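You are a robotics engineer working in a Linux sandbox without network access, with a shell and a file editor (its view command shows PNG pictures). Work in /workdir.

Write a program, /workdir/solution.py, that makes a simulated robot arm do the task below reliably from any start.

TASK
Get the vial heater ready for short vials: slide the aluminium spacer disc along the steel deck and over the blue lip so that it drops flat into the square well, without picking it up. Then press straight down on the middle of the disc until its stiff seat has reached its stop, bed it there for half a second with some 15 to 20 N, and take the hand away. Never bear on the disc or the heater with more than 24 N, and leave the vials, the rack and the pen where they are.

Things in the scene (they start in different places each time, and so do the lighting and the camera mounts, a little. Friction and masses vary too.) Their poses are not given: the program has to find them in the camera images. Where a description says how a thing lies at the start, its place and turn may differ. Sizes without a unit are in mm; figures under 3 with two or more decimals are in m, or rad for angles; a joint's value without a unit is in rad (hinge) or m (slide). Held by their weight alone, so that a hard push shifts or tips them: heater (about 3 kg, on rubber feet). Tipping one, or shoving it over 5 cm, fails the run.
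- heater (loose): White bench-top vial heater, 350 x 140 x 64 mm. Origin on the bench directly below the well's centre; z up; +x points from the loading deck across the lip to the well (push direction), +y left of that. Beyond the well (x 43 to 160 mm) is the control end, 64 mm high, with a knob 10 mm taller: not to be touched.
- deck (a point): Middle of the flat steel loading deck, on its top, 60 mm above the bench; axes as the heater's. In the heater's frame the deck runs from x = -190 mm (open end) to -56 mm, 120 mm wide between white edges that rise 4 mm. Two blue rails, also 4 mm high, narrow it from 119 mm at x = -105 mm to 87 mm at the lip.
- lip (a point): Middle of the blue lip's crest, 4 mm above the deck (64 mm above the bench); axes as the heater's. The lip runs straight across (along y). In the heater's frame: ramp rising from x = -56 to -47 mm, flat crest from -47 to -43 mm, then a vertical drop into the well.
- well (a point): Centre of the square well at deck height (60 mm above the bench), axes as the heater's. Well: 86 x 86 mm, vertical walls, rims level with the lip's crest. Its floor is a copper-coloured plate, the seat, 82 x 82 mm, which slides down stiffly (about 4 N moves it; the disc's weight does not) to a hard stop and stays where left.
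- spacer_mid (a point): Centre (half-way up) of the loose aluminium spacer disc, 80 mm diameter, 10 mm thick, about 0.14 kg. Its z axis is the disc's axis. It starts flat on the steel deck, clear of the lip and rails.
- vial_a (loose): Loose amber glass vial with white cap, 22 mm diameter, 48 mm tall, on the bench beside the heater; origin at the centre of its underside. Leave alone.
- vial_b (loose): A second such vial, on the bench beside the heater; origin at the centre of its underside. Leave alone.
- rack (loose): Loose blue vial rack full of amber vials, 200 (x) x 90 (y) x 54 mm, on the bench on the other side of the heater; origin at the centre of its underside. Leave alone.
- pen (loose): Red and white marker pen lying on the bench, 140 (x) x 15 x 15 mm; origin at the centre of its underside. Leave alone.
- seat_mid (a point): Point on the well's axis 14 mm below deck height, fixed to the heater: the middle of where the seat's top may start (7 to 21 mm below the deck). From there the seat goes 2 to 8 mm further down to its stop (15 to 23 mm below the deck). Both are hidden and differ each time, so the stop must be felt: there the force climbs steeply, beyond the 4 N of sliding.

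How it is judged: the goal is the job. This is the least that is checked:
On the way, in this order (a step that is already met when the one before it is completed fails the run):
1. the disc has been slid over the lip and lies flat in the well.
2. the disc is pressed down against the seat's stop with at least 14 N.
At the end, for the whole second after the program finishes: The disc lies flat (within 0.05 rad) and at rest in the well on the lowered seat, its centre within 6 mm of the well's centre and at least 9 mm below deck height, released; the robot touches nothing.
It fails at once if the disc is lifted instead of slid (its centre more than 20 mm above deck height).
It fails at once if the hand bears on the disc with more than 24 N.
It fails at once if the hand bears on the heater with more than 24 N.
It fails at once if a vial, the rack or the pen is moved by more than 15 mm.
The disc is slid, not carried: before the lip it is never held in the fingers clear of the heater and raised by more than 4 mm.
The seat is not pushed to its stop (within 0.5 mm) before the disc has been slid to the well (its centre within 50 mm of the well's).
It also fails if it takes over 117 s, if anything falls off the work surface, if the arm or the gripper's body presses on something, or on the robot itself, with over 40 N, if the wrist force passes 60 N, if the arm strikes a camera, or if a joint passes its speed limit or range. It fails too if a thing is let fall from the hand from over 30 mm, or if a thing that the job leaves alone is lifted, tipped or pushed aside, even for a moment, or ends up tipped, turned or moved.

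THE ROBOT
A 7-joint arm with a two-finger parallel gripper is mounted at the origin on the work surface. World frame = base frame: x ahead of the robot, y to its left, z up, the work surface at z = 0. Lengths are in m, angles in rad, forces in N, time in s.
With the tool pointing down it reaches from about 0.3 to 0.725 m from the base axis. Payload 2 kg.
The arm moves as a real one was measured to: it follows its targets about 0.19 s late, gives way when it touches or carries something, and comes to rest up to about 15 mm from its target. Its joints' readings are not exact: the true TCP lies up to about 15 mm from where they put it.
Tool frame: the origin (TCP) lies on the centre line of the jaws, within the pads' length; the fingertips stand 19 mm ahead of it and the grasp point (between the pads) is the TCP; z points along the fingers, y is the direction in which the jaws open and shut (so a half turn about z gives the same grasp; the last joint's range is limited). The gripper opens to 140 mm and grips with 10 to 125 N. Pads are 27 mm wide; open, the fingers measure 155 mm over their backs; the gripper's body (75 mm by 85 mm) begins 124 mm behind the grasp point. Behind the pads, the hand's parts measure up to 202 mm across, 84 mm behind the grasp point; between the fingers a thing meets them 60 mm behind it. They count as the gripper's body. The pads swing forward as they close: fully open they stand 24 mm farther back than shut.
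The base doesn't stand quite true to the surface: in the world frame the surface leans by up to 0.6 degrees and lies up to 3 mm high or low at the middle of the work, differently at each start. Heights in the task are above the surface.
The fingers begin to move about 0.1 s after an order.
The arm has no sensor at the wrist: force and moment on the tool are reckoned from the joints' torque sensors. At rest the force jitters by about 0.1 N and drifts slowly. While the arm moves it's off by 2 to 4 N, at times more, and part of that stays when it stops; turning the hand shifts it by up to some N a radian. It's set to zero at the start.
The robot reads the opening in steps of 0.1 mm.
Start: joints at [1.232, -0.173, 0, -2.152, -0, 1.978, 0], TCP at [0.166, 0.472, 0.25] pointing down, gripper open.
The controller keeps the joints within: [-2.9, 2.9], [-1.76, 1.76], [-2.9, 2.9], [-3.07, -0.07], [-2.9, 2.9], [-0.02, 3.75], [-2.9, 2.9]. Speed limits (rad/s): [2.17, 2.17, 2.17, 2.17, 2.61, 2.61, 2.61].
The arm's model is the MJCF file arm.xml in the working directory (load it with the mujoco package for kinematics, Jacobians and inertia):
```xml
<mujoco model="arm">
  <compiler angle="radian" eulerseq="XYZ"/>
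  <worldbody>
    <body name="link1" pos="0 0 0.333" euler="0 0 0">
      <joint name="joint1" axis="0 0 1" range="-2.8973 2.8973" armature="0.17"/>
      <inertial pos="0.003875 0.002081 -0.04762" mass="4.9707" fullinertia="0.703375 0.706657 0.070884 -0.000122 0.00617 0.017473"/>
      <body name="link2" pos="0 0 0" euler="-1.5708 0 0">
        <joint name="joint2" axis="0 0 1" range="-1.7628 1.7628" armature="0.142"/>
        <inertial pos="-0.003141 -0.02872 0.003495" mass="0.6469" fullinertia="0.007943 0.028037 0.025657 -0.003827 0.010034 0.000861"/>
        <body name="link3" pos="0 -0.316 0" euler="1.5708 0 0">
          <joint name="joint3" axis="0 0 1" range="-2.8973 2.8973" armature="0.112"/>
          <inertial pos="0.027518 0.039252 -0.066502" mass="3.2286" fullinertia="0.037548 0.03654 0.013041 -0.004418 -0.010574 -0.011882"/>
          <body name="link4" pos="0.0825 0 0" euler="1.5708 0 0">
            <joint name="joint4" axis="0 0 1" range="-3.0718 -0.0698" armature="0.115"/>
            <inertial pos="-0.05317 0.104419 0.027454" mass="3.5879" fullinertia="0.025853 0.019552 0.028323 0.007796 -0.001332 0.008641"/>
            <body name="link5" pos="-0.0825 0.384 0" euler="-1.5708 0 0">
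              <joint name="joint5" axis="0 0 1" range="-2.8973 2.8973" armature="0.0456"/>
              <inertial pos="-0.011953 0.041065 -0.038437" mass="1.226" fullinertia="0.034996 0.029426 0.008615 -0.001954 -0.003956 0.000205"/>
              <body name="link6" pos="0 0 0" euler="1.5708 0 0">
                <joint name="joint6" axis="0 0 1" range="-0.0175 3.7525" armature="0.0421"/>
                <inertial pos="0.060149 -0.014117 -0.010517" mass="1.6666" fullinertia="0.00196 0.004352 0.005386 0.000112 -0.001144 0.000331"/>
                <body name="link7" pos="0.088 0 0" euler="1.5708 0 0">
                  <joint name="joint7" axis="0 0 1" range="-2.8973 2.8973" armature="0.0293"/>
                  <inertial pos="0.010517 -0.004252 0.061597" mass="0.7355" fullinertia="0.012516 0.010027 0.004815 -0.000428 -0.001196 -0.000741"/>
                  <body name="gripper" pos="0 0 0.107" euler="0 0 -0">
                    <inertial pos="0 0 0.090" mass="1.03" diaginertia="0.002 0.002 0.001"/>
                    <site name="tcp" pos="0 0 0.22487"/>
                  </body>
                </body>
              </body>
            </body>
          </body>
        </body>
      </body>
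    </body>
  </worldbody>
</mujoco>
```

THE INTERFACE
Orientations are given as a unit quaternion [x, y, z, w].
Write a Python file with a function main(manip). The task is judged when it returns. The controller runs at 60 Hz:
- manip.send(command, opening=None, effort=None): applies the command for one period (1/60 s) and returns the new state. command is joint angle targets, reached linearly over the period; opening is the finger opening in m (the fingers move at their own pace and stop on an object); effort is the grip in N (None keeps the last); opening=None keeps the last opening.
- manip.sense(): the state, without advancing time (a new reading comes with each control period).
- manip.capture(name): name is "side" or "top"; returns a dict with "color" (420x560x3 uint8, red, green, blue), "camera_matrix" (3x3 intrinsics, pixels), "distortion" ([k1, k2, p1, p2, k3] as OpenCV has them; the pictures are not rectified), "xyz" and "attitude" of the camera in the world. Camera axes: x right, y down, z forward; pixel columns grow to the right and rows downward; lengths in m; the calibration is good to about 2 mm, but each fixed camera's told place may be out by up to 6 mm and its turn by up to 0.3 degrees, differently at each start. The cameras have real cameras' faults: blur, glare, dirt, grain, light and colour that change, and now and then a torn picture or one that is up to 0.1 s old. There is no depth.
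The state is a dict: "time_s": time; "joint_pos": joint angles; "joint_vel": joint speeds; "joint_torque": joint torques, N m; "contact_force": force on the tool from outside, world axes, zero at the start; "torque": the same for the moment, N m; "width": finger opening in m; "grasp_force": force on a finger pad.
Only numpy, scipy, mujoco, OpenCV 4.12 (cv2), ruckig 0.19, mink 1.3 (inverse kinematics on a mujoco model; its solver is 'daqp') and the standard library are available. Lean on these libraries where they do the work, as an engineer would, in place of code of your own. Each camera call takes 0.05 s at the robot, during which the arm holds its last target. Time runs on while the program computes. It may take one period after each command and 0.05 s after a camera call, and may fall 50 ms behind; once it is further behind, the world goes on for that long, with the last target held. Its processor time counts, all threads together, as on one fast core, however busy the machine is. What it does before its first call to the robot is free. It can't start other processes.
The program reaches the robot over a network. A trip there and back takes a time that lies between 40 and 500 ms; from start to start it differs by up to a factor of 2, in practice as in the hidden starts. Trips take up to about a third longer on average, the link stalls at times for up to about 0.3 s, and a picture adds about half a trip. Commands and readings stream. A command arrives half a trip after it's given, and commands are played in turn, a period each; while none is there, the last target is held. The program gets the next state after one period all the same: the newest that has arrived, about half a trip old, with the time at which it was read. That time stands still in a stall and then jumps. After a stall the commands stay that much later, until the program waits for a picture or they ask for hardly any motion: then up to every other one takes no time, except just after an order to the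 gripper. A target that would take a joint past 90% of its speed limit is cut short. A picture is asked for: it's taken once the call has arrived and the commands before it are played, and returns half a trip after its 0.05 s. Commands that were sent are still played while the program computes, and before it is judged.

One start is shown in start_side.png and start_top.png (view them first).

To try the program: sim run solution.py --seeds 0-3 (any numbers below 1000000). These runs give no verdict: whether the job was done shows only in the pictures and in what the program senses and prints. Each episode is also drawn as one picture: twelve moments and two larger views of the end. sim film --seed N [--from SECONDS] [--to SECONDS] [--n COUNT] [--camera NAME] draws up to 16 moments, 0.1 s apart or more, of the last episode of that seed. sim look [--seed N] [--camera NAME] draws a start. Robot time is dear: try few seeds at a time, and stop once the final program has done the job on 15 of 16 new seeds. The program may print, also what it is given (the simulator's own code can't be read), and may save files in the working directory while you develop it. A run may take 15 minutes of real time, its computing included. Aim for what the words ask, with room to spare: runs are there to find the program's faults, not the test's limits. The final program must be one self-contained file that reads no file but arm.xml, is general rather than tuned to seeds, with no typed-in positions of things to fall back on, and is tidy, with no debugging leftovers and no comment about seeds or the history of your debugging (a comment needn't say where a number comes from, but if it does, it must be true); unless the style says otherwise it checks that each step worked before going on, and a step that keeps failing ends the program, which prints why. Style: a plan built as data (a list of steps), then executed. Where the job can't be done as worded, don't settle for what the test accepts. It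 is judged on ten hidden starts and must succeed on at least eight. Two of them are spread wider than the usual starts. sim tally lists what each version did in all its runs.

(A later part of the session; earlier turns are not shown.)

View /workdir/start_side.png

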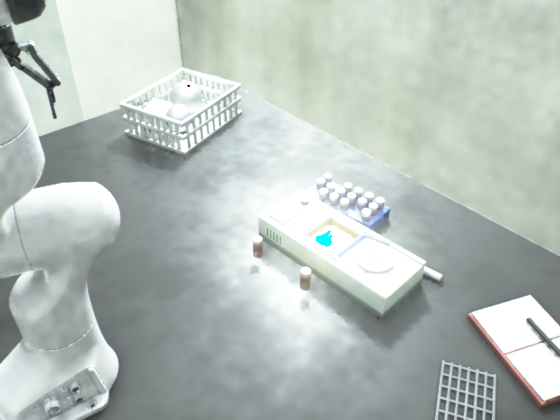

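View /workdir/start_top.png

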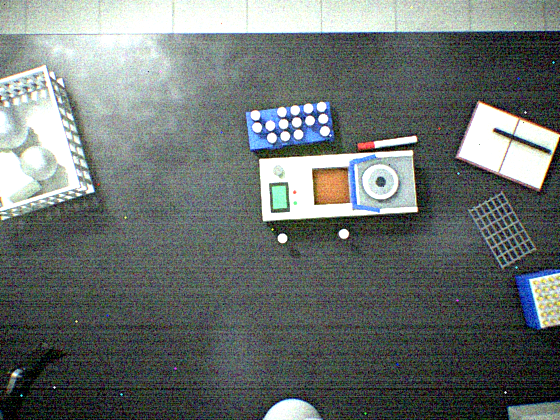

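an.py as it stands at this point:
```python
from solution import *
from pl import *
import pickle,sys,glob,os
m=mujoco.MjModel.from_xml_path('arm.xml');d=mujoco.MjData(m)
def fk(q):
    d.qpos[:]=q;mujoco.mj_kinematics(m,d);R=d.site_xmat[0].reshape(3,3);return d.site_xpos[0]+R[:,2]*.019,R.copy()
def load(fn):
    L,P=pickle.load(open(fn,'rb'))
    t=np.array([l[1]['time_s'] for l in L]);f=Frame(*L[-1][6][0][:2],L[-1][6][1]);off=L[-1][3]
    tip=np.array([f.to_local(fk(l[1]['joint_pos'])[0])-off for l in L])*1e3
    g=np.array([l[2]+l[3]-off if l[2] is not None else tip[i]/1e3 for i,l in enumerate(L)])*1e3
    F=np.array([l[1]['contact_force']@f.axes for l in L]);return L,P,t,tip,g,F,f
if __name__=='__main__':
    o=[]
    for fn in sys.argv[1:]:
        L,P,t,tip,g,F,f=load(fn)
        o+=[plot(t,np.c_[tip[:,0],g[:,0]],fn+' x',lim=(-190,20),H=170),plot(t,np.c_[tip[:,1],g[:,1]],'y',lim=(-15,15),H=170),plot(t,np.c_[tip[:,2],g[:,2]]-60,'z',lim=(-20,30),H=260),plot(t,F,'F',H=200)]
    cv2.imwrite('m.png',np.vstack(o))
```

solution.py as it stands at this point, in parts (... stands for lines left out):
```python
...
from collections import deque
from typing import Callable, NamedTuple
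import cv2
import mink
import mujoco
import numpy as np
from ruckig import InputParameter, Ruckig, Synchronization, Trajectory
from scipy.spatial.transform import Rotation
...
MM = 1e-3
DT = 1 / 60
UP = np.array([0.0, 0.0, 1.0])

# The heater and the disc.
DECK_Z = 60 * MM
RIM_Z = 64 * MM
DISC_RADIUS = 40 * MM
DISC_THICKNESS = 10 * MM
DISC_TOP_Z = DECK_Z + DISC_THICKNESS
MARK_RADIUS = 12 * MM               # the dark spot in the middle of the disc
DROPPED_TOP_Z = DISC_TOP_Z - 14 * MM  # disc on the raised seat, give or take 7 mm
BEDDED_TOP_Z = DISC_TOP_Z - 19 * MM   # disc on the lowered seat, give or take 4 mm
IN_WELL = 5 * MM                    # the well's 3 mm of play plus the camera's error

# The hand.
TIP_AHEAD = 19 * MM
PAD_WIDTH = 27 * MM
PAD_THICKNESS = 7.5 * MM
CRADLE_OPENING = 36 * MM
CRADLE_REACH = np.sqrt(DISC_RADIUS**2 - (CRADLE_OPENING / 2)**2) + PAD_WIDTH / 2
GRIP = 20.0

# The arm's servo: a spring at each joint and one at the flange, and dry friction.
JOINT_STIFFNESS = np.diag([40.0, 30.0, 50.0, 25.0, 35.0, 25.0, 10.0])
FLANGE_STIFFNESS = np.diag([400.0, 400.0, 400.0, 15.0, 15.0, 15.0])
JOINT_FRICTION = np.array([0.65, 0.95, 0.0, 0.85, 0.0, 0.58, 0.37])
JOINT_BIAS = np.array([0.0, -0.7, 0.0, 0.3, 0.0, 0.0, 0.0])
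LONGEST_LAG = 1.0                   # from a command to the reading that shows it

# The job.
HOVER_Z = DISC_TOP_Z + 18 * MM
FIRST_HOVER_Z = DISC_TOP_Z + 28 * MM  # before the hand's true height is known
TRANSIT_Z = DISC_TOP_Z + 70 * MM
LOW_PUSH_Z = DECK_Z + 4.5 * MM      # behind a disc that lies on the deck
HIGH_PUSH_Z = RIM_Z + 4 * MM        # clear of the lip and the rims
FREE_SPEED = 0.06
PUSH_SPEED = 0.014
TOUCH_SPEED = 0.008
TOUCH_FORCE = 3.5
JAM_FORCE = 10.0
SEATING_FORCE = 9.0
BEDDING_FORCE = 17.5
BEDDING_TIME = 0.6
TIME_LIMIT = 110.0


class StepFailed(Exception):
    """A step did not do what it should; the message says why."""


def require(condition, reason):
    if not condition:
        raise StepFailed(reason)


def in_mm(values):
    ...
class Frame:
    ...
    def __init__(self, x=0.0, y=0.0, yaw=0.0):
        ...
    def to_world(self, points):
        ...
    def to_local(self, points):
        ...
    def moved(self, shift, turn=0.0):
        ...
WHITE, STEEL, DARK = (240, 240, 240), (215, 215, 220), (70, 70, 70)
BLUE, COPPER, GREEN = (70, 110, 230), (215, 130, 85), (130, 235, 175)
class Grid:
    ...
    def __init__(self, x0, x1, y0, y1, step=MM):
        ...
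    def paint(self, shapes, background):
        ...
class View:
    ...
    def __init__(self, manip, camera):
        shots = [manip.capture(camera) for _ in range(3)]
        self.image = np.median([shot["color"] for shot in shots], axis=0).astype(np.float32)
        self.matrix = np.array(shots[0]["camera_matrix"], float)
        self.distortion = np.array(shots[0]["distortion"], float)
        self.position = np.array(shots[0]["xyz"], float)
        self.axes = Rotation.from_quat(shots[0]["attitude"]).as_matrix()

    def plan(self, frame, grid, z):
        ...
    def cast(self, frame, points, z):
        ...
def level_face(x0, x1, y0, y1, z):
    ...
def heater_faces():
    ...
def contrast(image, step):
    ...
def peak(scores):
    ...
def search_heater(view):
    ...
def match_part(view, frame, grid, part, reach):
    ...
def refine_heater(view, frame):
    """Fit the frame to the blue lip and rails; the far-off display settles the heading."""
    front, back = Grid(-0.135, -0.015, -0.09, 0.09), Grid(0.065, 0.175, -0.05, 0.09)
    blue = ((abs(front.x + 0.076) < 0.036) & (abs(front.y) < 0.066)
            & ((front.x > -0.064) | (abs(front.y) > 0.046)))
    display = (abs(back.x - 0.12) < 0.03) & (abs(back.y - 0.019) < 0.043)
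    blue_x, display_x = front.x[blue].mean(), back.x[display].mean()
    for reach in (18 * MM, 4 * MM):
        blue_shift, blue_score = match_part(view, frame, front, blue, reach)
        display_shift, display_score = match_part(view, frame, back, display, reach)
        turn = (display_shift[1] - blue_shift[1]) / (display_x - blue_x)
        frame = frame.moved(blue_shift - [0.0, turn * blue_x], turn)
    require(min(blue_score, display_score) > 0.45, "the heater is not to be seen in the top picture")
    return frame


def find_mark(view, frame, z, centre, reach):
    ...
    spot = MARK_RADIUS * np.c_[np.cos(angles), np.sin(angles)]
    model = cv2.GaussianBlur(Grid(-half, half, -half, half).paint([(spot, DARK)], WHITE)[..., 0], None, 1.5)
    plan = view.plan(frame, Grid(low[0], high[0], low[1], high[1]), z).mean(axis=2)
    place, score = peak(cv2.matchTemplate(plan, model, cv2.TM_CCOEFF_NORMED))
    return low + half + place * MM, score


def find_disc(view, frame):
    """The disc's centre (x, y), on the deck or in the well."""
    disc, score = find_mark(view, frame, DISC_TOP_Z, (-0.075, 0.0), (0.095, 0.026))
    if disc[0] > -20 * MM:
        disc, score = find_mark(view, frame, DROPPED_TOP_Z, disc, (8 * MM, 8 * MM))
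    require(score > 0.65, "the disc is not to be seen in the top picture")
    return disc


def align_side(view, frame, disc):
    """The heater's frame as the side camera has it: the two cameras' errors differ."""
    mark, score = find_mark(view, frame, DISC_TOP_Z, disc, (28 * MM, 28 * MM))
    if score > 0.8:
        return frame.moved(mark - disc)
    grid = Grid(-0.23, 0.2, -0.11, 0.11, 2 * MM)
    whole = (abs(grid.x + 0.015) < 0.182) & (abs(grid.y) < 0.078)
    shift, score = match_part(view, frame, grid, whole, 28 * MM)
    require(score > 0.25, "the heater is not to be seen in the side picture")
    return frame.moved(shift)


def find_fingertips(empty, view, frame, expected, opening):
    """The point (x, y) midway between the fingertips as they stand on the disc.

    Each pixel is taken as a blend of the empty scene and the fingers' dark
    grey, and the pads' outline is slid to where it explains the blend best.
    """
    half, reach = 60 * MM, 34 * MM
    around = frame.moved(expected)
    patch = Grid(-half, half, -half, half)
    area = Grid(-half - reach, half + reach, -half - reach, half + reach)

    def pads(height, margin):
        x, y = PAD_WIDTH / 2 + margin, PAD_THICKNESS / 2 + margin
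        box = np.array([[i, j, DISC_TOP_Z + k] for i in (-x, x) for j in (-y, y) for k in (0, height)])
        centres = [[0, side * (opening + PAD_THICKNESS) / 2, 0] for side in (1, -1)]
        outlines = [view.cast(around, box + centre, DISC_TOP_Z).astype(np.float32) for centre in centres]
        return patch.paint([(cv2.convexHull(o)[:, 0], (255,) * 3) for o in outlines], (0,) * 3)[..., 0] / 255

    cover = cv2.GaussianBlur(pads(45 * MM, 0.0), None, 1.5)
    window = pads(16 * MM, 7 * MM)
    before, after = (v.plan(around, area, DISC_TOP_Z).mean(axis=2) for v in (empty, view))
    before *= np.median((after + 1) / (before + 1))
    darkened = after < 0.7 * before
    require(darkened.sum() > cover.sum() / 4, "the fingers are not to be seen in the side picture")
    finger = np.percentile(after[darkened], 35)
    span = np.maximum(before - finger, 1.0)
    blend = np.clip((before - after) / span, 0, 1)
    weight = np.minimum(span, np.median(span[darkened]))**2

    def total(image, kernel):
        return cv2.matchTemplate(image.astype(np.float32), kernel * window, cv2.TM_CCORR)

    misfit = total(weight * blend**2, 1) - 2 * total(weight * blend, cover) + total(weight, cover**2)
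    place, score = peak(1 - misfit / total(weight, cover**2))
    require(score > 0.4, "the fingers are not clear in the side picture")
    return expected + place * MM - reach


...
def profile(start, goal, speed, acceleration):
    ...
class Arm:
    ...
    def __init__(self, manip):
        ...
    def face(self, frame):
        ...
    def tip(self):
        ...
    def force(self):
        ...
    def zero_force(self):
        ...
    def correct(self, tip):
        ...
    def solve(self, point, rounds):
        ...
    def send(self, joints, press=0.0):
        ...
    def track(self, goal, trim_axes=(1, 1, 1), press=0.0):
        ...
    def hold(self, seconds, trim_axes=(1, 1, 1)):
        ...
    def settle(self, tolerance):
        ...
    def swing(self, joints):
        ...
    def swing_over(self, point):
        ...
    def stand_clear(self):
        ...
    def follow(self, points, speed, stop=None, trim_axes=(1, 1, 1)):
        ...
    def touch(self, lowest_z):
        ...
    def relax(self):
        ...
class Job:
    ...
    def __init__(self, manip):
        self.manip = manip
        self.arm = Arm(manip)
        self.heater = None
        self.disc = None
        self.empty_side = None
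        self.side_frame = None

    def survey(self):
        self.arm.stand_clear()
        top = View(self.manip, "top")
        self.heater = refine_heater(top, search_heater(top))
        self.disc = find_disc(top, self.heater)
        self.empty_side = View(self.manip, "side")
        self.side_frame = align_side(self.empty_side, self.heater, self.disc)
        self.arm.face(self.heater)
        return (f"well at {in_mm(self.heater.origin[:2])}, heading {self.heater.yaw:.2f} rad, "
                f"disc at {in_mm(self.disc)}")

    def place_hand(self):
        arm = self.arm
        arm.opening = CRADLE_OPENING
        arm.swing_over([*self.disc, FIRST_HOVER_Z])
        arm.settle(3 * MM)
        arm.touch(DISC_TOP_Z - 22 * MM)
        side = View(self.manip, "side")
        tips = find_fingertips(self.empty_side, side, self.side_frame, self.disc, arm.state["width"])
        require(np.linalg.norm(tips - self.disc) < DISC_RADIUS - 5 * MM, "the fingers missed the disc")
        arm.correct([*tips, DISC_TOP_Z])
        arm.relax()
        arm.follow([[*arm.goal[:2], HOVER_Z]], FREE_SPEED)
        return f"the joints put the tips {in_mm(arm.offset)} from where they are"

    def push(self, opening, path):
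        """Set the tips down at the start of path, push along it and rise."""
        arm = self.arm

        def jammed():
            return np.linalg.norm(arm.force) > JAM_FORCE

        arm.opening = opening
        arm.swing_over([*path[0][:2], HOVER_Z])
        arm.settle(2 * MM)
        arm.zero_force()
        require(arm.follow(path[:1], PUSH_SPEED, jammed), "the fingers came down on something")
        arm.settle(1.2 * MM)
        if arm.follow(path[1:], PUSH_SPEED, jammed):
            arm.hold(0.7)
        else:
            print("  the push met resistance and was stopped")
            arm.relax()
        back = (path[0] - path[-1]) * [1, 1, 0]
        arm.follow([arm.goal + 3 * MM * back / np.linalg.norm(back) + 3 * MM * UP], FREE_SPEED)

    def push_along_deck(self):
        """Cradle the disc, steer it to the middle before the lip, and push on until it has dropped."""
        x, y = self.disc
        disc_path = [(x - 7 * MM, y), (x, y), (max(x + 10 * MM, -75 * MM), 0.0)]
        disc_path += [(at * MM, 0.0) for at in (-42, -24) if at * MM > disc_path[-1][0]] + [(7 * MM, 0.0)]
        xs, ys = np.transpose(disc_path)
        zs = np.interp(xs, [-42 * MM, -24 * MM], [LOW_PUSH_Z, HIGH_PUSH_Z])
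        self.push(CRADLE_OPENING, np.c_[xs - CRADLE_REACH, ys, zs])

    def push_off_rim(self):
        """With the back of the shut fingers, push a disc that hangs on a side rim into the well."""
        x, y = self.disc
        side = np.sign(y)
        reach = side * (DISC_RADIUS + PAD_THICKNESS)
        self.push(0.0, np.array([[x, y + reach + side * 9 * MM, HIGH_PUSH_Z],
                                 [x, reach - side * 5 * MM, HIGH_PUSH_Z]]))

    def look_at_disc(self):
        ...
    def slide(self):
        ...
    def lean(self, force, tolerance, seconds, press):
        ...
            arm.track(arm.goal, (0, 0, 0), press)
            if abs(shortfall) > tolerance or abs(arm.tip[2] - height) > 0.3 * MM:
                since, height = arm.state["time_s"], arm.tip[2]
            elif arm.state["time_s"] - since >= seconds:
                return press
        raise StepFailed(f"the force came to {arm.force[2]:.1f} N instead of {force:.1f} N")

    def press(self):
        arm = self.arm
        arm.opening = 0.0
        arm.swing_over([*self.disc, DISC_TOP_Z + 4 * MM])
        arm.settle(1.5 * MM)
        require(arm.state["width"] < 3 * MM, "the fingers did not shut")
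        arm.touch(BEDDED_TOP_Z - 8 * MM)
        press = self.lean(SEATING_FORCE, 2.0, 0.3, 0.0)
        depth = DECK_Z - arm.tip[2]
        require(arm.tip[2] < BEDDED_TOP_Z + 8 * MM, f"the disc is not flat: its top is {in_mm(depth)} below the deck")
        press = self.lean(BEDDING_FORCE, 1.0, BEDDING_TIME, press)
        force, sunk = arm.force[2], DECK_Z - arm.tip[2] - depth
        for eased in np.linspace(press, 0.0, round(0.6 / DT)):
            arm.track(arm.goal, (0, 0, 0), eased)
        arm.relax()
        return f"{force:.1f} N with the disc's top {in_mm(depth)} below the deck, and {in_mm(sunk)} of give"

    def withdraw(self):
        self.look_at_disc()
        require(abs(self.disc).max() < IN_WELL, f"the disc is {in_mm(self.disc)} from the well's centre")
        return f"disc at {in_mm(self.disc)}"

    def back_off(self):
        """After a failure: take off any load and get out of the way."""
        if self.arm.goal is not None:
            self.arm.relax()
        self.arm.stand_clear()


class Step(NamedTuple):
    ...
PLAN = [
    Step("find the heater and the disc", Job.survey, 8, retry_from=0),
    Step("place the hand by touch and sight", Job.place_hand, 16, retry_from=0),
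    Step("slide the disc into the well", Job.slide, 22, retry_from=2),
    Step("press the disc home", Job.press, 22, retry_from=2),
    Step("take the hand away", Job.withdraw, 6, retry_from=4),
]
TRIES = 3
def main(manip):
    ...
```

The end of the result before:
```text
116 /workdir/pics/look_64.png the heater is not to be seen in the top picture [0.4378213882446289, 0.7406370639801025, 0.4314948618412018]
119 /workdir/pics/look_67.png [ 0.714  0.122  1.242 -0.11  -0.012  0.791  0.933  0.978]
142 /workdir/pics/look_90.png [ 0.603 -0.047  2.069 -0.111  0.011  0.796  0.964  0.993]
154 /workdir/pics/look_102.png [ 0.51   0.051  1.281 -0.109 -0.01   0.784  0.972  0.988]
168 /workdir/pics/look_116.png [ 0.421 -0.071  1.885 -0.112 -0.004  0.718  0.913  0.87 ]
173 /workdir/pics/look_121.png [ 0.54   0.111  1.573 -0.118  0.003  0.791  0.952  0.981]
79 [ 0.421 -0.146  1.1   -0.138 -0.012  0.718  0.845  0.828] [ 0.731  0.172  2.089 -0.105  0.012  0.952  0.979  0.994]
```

```bash
cd /workdir; sim look --seed 116 --camera side; python -c "
import cv2,numpy as np,glob,os
s=max(glob.glob('pics/look*'),key=os.path.getmtime)
cv2.imwrite('m.png',np.hstack([cv2.resize(cv2.imread(f)[80:340,150:450],None,fx=2,fy=2) for f in ('pics/look_64.png',s,'pics/look_116.png')]))"
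```

View /workdir/m.png

```text
picture: /workdir/pics/look_128.png
```

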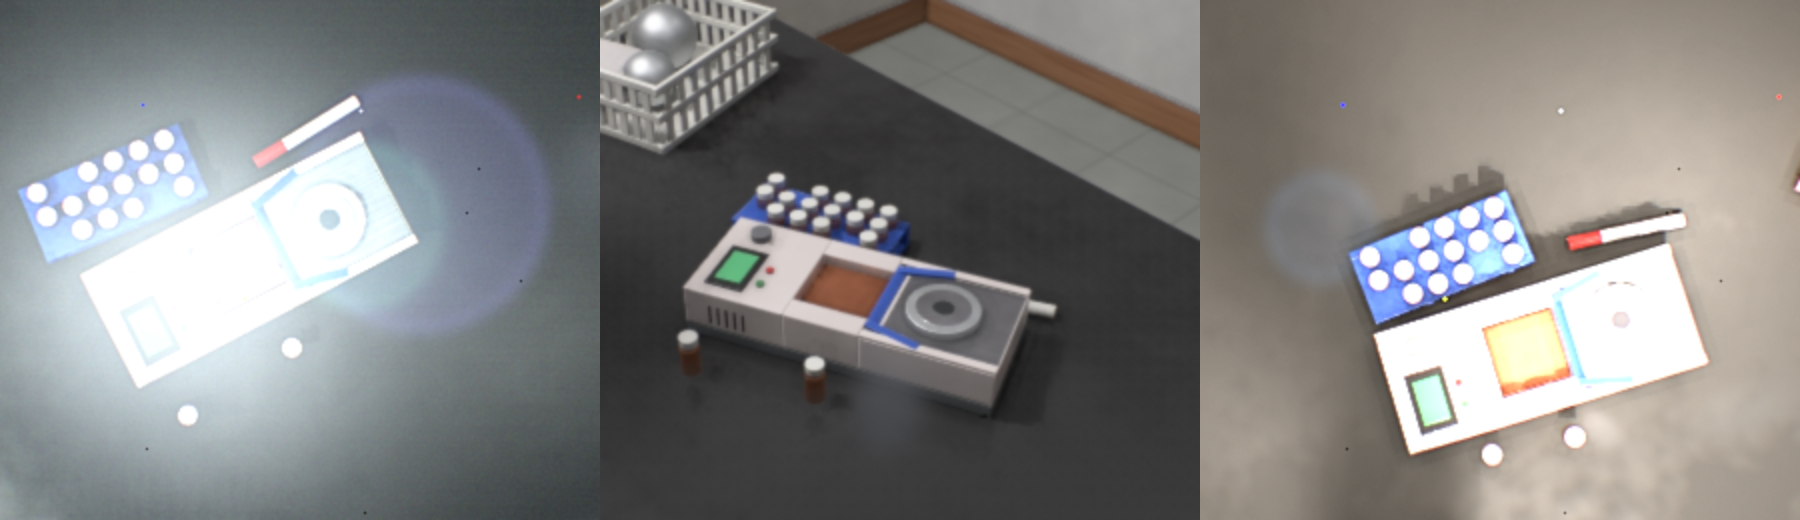

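```bash
cd /workdir; cat > ed.py <<'E'
s=open('solution.py').read()
def rep(a,b):
    global s
    assert s.count(a)==1,(s.count(a),a); s=s.replace(a,b)
def between(a,b,new):
    global s
    i=s.index(a); j=s.index(b,i) if b else len(s); s=s[:i]+new+s[j:]
between('MARK_RADIUS =','\n# The hand.','''MARK_RADIUS = 12 * MM                   # the dark spot in the middle of the disc
HIGHEST_TOP_Z = DISC_TOP_Z - 7 * MM     # of a disc in the well, on the highest seat
HIGHEST_BEDDED_Z = DISC_TOP_Z - 15 * MM # ... on the highest stop
LOWEST_TOP_Z = DISC_TOP_Z - 23 * MM     # ... on the lowest stop
WELL_PLAY = 3 * MM
SIGHT_ERROR = 3 * MM
''')
between('LONGEST_LAG =','\n\nclass StepFailed','''LONGEST_LAG = 1.0                       # from a command to the reading that shows it

# The job. Heights are those of the fingertips.
TRANSIT_Z = DISC_TOP_Z + 70 * MM
FIRST_HOVER_Z = DISC_TOP_Z + 28 * MM    # before the hand's true height is known
HOVER_Z = DISC_TOP_Z + 15 * MM
LOW_PUSH_Z = DECK_Z + 4.5 * MM          # behind a disc that lies on the deck
HIGH_PUSH_Z = RIM_Z + 4.5 * MM          # clear of the lip and the rims
RUN_UP = 14 * MM                        # the gap at which the fingers come down behind the disc
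RUN_ON = 9 * MM                         # past the well's centre, over the dropped disc
FREE_SPEED = 0.06
PUSH_SPEED = 0.014
TOUCH_SPEED = 0.008
TOUCH_FORCE = 3.5
JAM_FORCE = 9.0
SEATING_FORCE = 10.5                    # well above what moves the seat, well below bedding
BEDDING_FORCE = 17.5
BEDDING_TIME = 0.5
TIME_LIMIT = 112.0
TRIES = 3
''')
rep('''        shots = [manip.capture''','''        self.name = camera
        shots = [manip.capture''')
rep('''min(blue_score, display_score) > 0.45, "the heater is not to be seen in the top picture")''','''min(blue_score, display_score) > 0.5, f"the {view.name} camera does not show the heater")''')
between('def find_disc','def align_side','''def find_disc(view, frame):
    """The disc's centre (x, y), on the deck or in the well."""
    disc, score = find_mark(view, frame, DISC_TOP_Z, (-0.07, 0.0), (0.1, 0.032))
    require(score > 0.75, f"the {view.name} camera does not show the disc")
    if disc[0] < -25 * MM:
        return disc
    # The seat's height is unknown: of the places along the line of sight, take the most central.
    places = np.vstack([view.cast(frame, np.array([[*disc, DISC_TOP_Z]]), z)
                        for z in np.linspace(LOWEST_TOP_Z, HIGHEST_TOP_Z, 17)])
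    return places[np.argmin(np.linalg.norm(places, axis=1))]


''')
rep('"the heater is not to be seen in the side picture"','"the side camera does not show the heater"')
rep('"the fingers are not to be seen in the side picture"','"the side camera does not show the fingers"')
rep('"the fingers are not clear in the side picture"','"the side camera does not show the fingertips clearly"')
rep('darkened = after < 0.7 * before','darkened = after < 0.75 * before')
between('    def survey','    def place_hand','''    def survey(self):
        """Find the heater and the disc from above, or from the side if glare hides them."""
        self.arm.stand_clear()
        top = View(self.manip, "top")
        self.empty_side = View(self.manip, "side")
        try:
            self.heater = refine_heater(top, search_heater(top))
            self.disc = find_disc(top, self.heater)
        except StepFailed as reason:
            print(f"  {reason}; using the side camera")
            self.heater = refine_heater(self.empty_side, search_heater(self.empty_side))
            self.disc = find_disc(self.empty_side, self.heater)
        self.side_frame = align_side(self.empty_side, self.heater, self.disc)
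        self.arm.face(self.heater)
        return (f"well at {in_mm(self.heater.origin[:2])}, heading {self.heater.yaw:.2f} rad, "
                f"disc at {in_mm(self.disc)}")

''')
rep('''    def place_hand(self):
''','''    def place_hand(self):
        """Rest the fingers lightly on the disc and see where they stand."""
''')
rep('''        """Set the tips down at the start of path, push along it and rise."""''','''        """Set the tips down at the start of path and push along it, stopping if it jams."""''')
rep('''        back = (path[0] - path[-1]) * [1, 1, 0]
        arm.follow([arm.goal + 3 * MM * back / np.linalg.norm(back) + 3 * MM * UP], FREE_SPEED)
''','''        back = path[0] - path[1]
        arm.follow([arm.goal + 3 * MM * (back / np.linalg.norm(back) + UP)], FREE_SPEED)
''')
between('        disc_path = [(x - 7','    def push_off_rim','''        centred = max(x + 10 * MM, -75 * MM)
        climb = [-44 * MM, -26 * MM]    # the fingers rise as the disc tips over the crest
        xs = np.unique([x - RUN_UP, x, centred, *climb, RUN_ON])
        xs = xs[xs >= x - RUN_UP]
        ys = np.interp(xs, [x, centred], [y, 0.0])
        zs = np.interp(xs, climb, [LOW_PUSH_Z, HIGH_PUSH_Z])
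        self.push(CRADLE_OPENING, np.c_[xs - CRADLE_REACH, ys, zs])

''')
between('        self.push(0.0, np.array','    def lean','''        self.push(0.0, np.array([[x, y + reach + side * RUN_UP, HIGH_PUSH_Z],
                                 [x, reach - side * RUN_ON, HIGH_PUSH_Z]]))

    def check_in_well(self):
        """Get out of the way and see that the disc is in the well."""
        self.arm.stand_clear()
        try:
            top = View(self.manip, "top")
            self.disc = find_disc(top, refine_heater(top, self.heater))
        except StepFailed as reason:
            print(f"  {reason}; using the side camera")
            self.disc = find_disc(View(self.manip, "side"), self.side_frame)
        require(abs(self.disc).max() < WELL_PLAY + SIGHT_ERROR,
                f"the disc is {in_mm(self.disc)} from the well's centre")
        return f"disc at {in_mm(self.disc)}"

    def slide(self):
        """Push the disc into the well from wherever it was last seen."""
        x, y = self.disc
        if x > -15 * MM and abs(y) > max(-x, WELL_PLAY / 2):
            self.push_off_rim()
        else:
            self.push_along_deck()
        return self.check_in_well()

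''')
between('    def press(self):','    def back_off','''    def press(self):
        """Drive the seat to its stop, feel that the disc lies flat on it, then bed it."""
        arm = self.arm
        arm.opening = 0.0
        arm.swing_over([*np.clip(self.disc, -WELL_PLAY, WELL_PLAY), HOVER_Z])
        arm.settle(1.5 * MM)
        require(arm.state["width"] < 3 * MM, "the fingers did not shut")
        arm.touch(LOWEST_TOP_Z - 4 * MM)
        press = self.lean(SEATING_FORCE, 1.5, 0.3, 0.0)
        seated = arm.tip[2]
        require(seated < HIGHEST_BEDDED_Z + 4 * MM,
                f"the disc is not lying flat: its top is {in_mm(seated - DECK_Z)} above the deck")
        press = self.lean(BEDDING_FORCE, 1.0, BEDDING_TIME, press)
        force, bedded = arm.force[2], arm.tip[2]
        for eased in np.linspace(press, 0.0, round(0.6 / DT)):
            arm.track(arm.goal, (0, 0, 0), eased)
        arm.relax()
        return (f"held {force:.1f} N with the disc's top {in_mm(DECK_Z - bedded)} below the deck; "
                f"{in_mm(seated - bedded)} of give at the stop")

''')
between('PLAN = [',None,'''PLAN = [
    Step("find the heater and the disc", Job.survey, seconds=7, retry_from=0),
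    Step("place the hand by touch and sight", Job.place_hand, seconds=14, retry_from=0),
    Step("slide the disc into the well", Job.slide, seconds=15, retry_from=2),
    Step("press the disc home", Job.press, seconds=20, retry_from=2),
    Step("take the hand away", Job.check_in_well, seconds=5, retry_from=4),
]


def main(manip):
    job = Job(manip)
    failures = [0] * len(PLAN)
    index = 0
    while index < len(PLAN):
        step = PLAN[index]
        if manip.sense()["time_s"] + step.seconds > TIME_LIMIT:
            print(f"Giving up: no time is left to {step.name}.")
            job.back_off()
            return
        try:
            summary = step.action(job)
            print(f"[{manip.sense()['time_s']:5.1f} s] {step.name}: {summary}")
            index += 1
        except StepFailed as reason:
            print(f"[{manip.sense()['time_s']:5.1f} s] {step.name} failed: {reason}")
            job.back_off()
            failures[index] += 1
            if failures[index] == TRIES:
                print(f"Giving up: could not {step.name} in {TRIES} tries.")
                return
            index = step.retry_from
    print("Done: the disc is bedded in the well.")
''')
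open('solution.py','w').write(s)
E
python ed.py; cat > t4.py <<'E'
from an import *
import solution as S
class M:
    def __init__(s,shots): s.s=[p[2] for p in shots]
    def capture(s,n): return s.s.pop(0)
sc=[];pk=S.peak
def p2(s): r=pk(s);sc.append(r[1]);p2.s=s;return r
S.peak=p2
def second():
    s=p2.s.copy();cv2.circle(s,cv2.minMaxLoc(s)[3],18,-1,-1);return round(float(s.max()),2)
for fn in sorted(glob.glob('data/r_*')+glob.glob('old/r_*')):
    L,P=pickle.load(open(fn,'rb'));top=View(M(P[:3]),'top');e=View(M(P[3:6]),'side');end=View(M(P[-3:]),'top')
    f=refine_heater(top,search_heater(top));p=find_disc(top,f);a=second()
    q=find_disc(end,refine_heater(end,f));b=(round(sc[-1],2),second())
    try: g=refine_heater(e,search_heater(e));r=find_disc(e,g);print(in_mm(f.to_local(g.origin)),round(g.yaw-f.yaw,3),in_mm(r-p),np.round(sc[-3:],2),second(),'| top false',a,'end',in_mm(q),b)
    except StepFailed as x: print(x,sc[-3:])
# washed-out side picture: camera pose from the heater's corners, then a 12 mm error put in
c0=P[3][2];im=cv2.imread('start_side.png')[...,::-1].copy()
X=np.array([[160,70,64],[-190,70,64],[-190,-70,64],[160,-70,64]])*1e-3;U=np.array([[258.5,217],[381,293],[425,262.5],[303,196.]])
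ok,rv,tv=cv2.solvePnP(X,U,np.array(c0['camera_matrix']),None,flags=cv2.SOLVEPNP_IPPE);Rm=cv2.Rodrigues(rv)[0].T
c=dict(c0,color=im,xyz=(-Rm@tv).ravel(),attitude=Rotation.from_matrix(Rm).as_quat());print(c['xyz'])
v=View(M([(0,0,c)]*3),'side')
for e in ((.012,0),(-.01,.01),(0,-.012)):
    g=align_side(v,Frame(*e),np.array([-.113,-.0015]));print(in_mm(g.origin),np.round(sc[-2:],2))
G=Grid(-.22,.19,-.1,.1,MM/3);o=(v.plan(g,G,RIM_Z)-150).clip(0,105)[...,::-1]*2.4;o=o.astype(np.uint8).copy()
for Q,_ in heater_faces(): cv2.polylines(o,[np.round((Q[:,:2]-G.corner)*3e3).astype(np.int32)],True,(0,0,255))
cv2.imwrite('m.png',o)
E
python t4.py
```

View /workdir/m.png

```text
[-2.9, 1.7, 0.0] mm -0.0 [2.2, -0.0] mm [0.68 0.85 0.97] 0.58 | top false 0.62 end [-1.8, -2.1] mm (0.98, 0.69)
[-1.0, -0.9, 0.0] mm -0.003 [-0.4, 0.3] mm [0.88 0.88 0.98] 0.5 | top false 0.59 end [-3.2, -1.0] mm (0.97, 0.69)
[-14.3, 7.1, 0.0] mm -0.001 [3.4, -1.2] mm [0.79 0.89 0.95] 0.73 | top false 0.55 end [-3.0, 0.8] mm (0.98, 0.64)
[5.6, -7.3, 0.0] mm -0.004 [2.3, -0.2] mm [0.89 0.93 0.96] 0.51 | top false 0.65 end [-3.4, 0.1] mm (0.84, 0.71)
[0.6, 10.5, 0.0] mm -0.014 [0.9, -0.5] mm [0.83 0.92 0.96] 0.67 | top false 0.7 end [-3.4, 1.5] mm (0.96, 0.71)
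[-6.1, 9.5, 0.0] mm -0.005 [0.9, -1.2] mm [0.88 0.89 0.97] 0.64 | top false 0.6 end [-2.6, -0.1] mm (0.97, 0.73)
[3.5, 2.6, 0.0] mm -0.003 [-0.2, -0.6] mm [0.9  0.91 0.97] 0.6 | top false 0.6 end [-1.6, -0.4] mm (0.98, 0.66)
[-15.9, 4.8, 0.0] mm -0.012 [0.7, -0.7] mm [0.86 0.93 0.97] 0.63 | top false 0.6 end [-0.4, -1.5] mm (0.96, 0.74)
[-0.62278171  0.722942    0.71874424]
[-3.0, -2.3, 0.0] mm [0.97 0.83]
[-3.0, -2.3, 0.0] mm [0.83 0.83]
[-3.0, -2.3, 0.0] mm [0.83 0.83]
```

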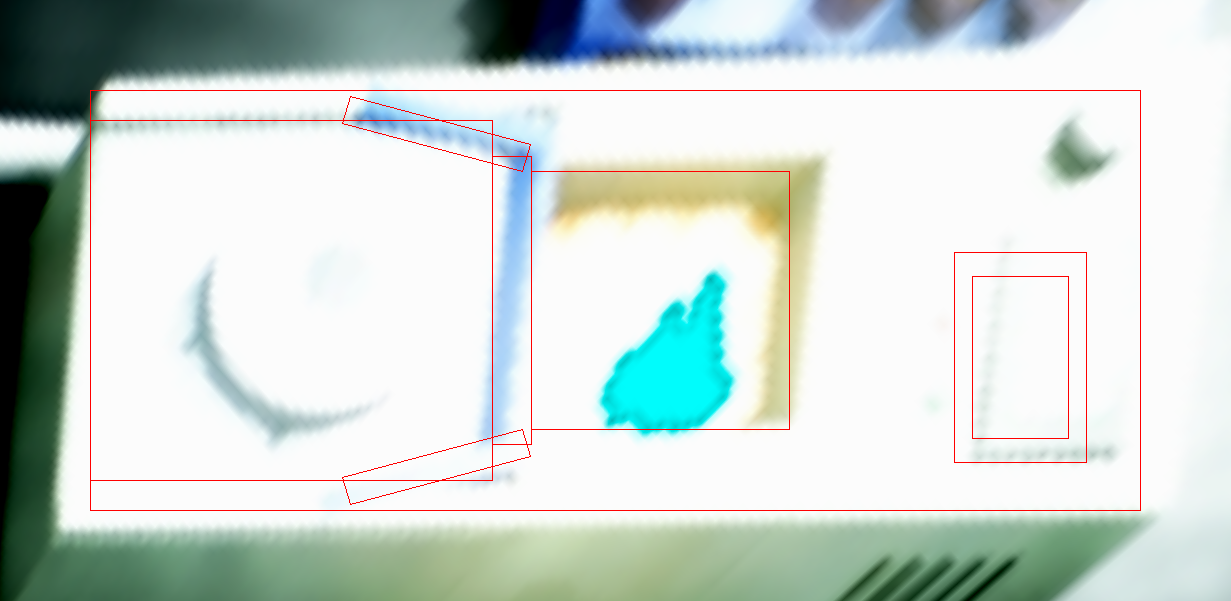

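```bash
cd /workdir; sed -i 's/require(score > 0.75, f"the {view.name}/require(score > 0.78, f"the {view.name}/' solution.py; mv data/r_* old/; cat solution.py wrap.py > dev.py; sim run dev.py --seeds 116
inj(){ cat solution.py wrap.py > $1; cat >> $1 <<E
_ff=find_fingertips
def find_fingertips(*a): return _ff(*a)+np.array($2)*MM
E
}
inj i1.py "[0,7]"; inj i2.py "[8,-5]"; sim run i1.py --seeds 6; sim run i2.py --seeds 12; python an.py $(ls -t data/r_* | head -2)
```

View /workdir/m.png

```text
seed 116: ran (58.54 s, 0.73 s of it while the program computed)
  peaks (forces smoothed over 0.04 s; joint_speed as a share of its limit): {'wrist_N': 17.93, 'joint_speed': 0.48}
  printed:
      the top camera does not show the heater; using the side camera
    [  4.0 s] find the heater and the disc: well at [506.4, 42.4] mm, heading 2.02 rad, disc at [-114.7, 1.0] mm
    [ 15.7 s] place the hand by touch and sight: the joints put the tips [-10.1, 6.5, 5.7] mm from where they are
    [ 36.0 s] slide the disc into the well: disc at [-2.8, -2.3] mm
    [ 52.4 s] press the disc home: held 17.0 N with the disc's top 5.9 mm below the deck; 0.3 mm of give at the stop
    [ 57.0 s] take the hand away: disc at [-2.9, -2.3] mm
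    Done: the disc is bedded in the well.
    data/r_506_18678612.pkl
seed 116 drawn, picture: /workdir/pics/film_17_116.png
1 run
seed 6: ran (59.05 s, 0.34 s of it while the program computed)
  peaks (forces smoothed over 0.04 s; joint_speed as a share of its limit): {'wrist_N': 18.05, 'joint_speed': 0.47}
  printed:
    [  4.1 s] find the heater and the disc: well at [455.9, -21.4] mm, heading 1.45 rad, disc at [-105.2, 3.2] mm
    [ 16.2 s] place the hand by touch and sight: the joints put the tips [-3.7, -12.4, 5.6] mm from where they are
    [ 36.0 s] slide the disc into the well: disc at [-2.5, 0.2] mm
    [ 52.6 s] press the disc home: held 17.0 N with the disc's top 10.9 mm below the deck; 0.3 mm of give at the stop
    [ 57.5 s] take the hand away: disc at [-2.5, -0.8] mm
    Done: the disc is bedded in the well.
    data/r_455_18922783.pkl
seed 6 drawn, picture: /workdir/pics/film_18_6.png
1 run
seed 12: ran (62.03 s, 0.32 s of it while the program computed)
  peaks (forces smoothed over 0.04 s; joint_speed as a share of its limit): {'wrist_N': 16.95, 'joint_speed': 0.47}
  printed:
    [  5.2 s] find the heater and the disc: well at [493.5, 29.4] mm, heading 1.25 rad, disc at [-116.9, -6.4] mm
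    [ 17.9 s] place the hand by touch and sight: the joints put the tips [-15.7, -3.9, 4.5] mm from where they are
    [ 39.4 s] slide the disc into the well: disc at [-3.6, 1.9] mm
    [ 54.9 s] press the disc home: held 17.2 N with the disc's top 5.8 mm below the deck; 0.3 mm of give at the stop
    [ 60.4 s] take the hand away: disc at [-3.5, 2.0] mm
    Done: the disc is bedded in the well.
    data/r_493_19181168.pkl
seed 12 drawn, picture: /workdir/pics/film_19_12.png
1 run
```

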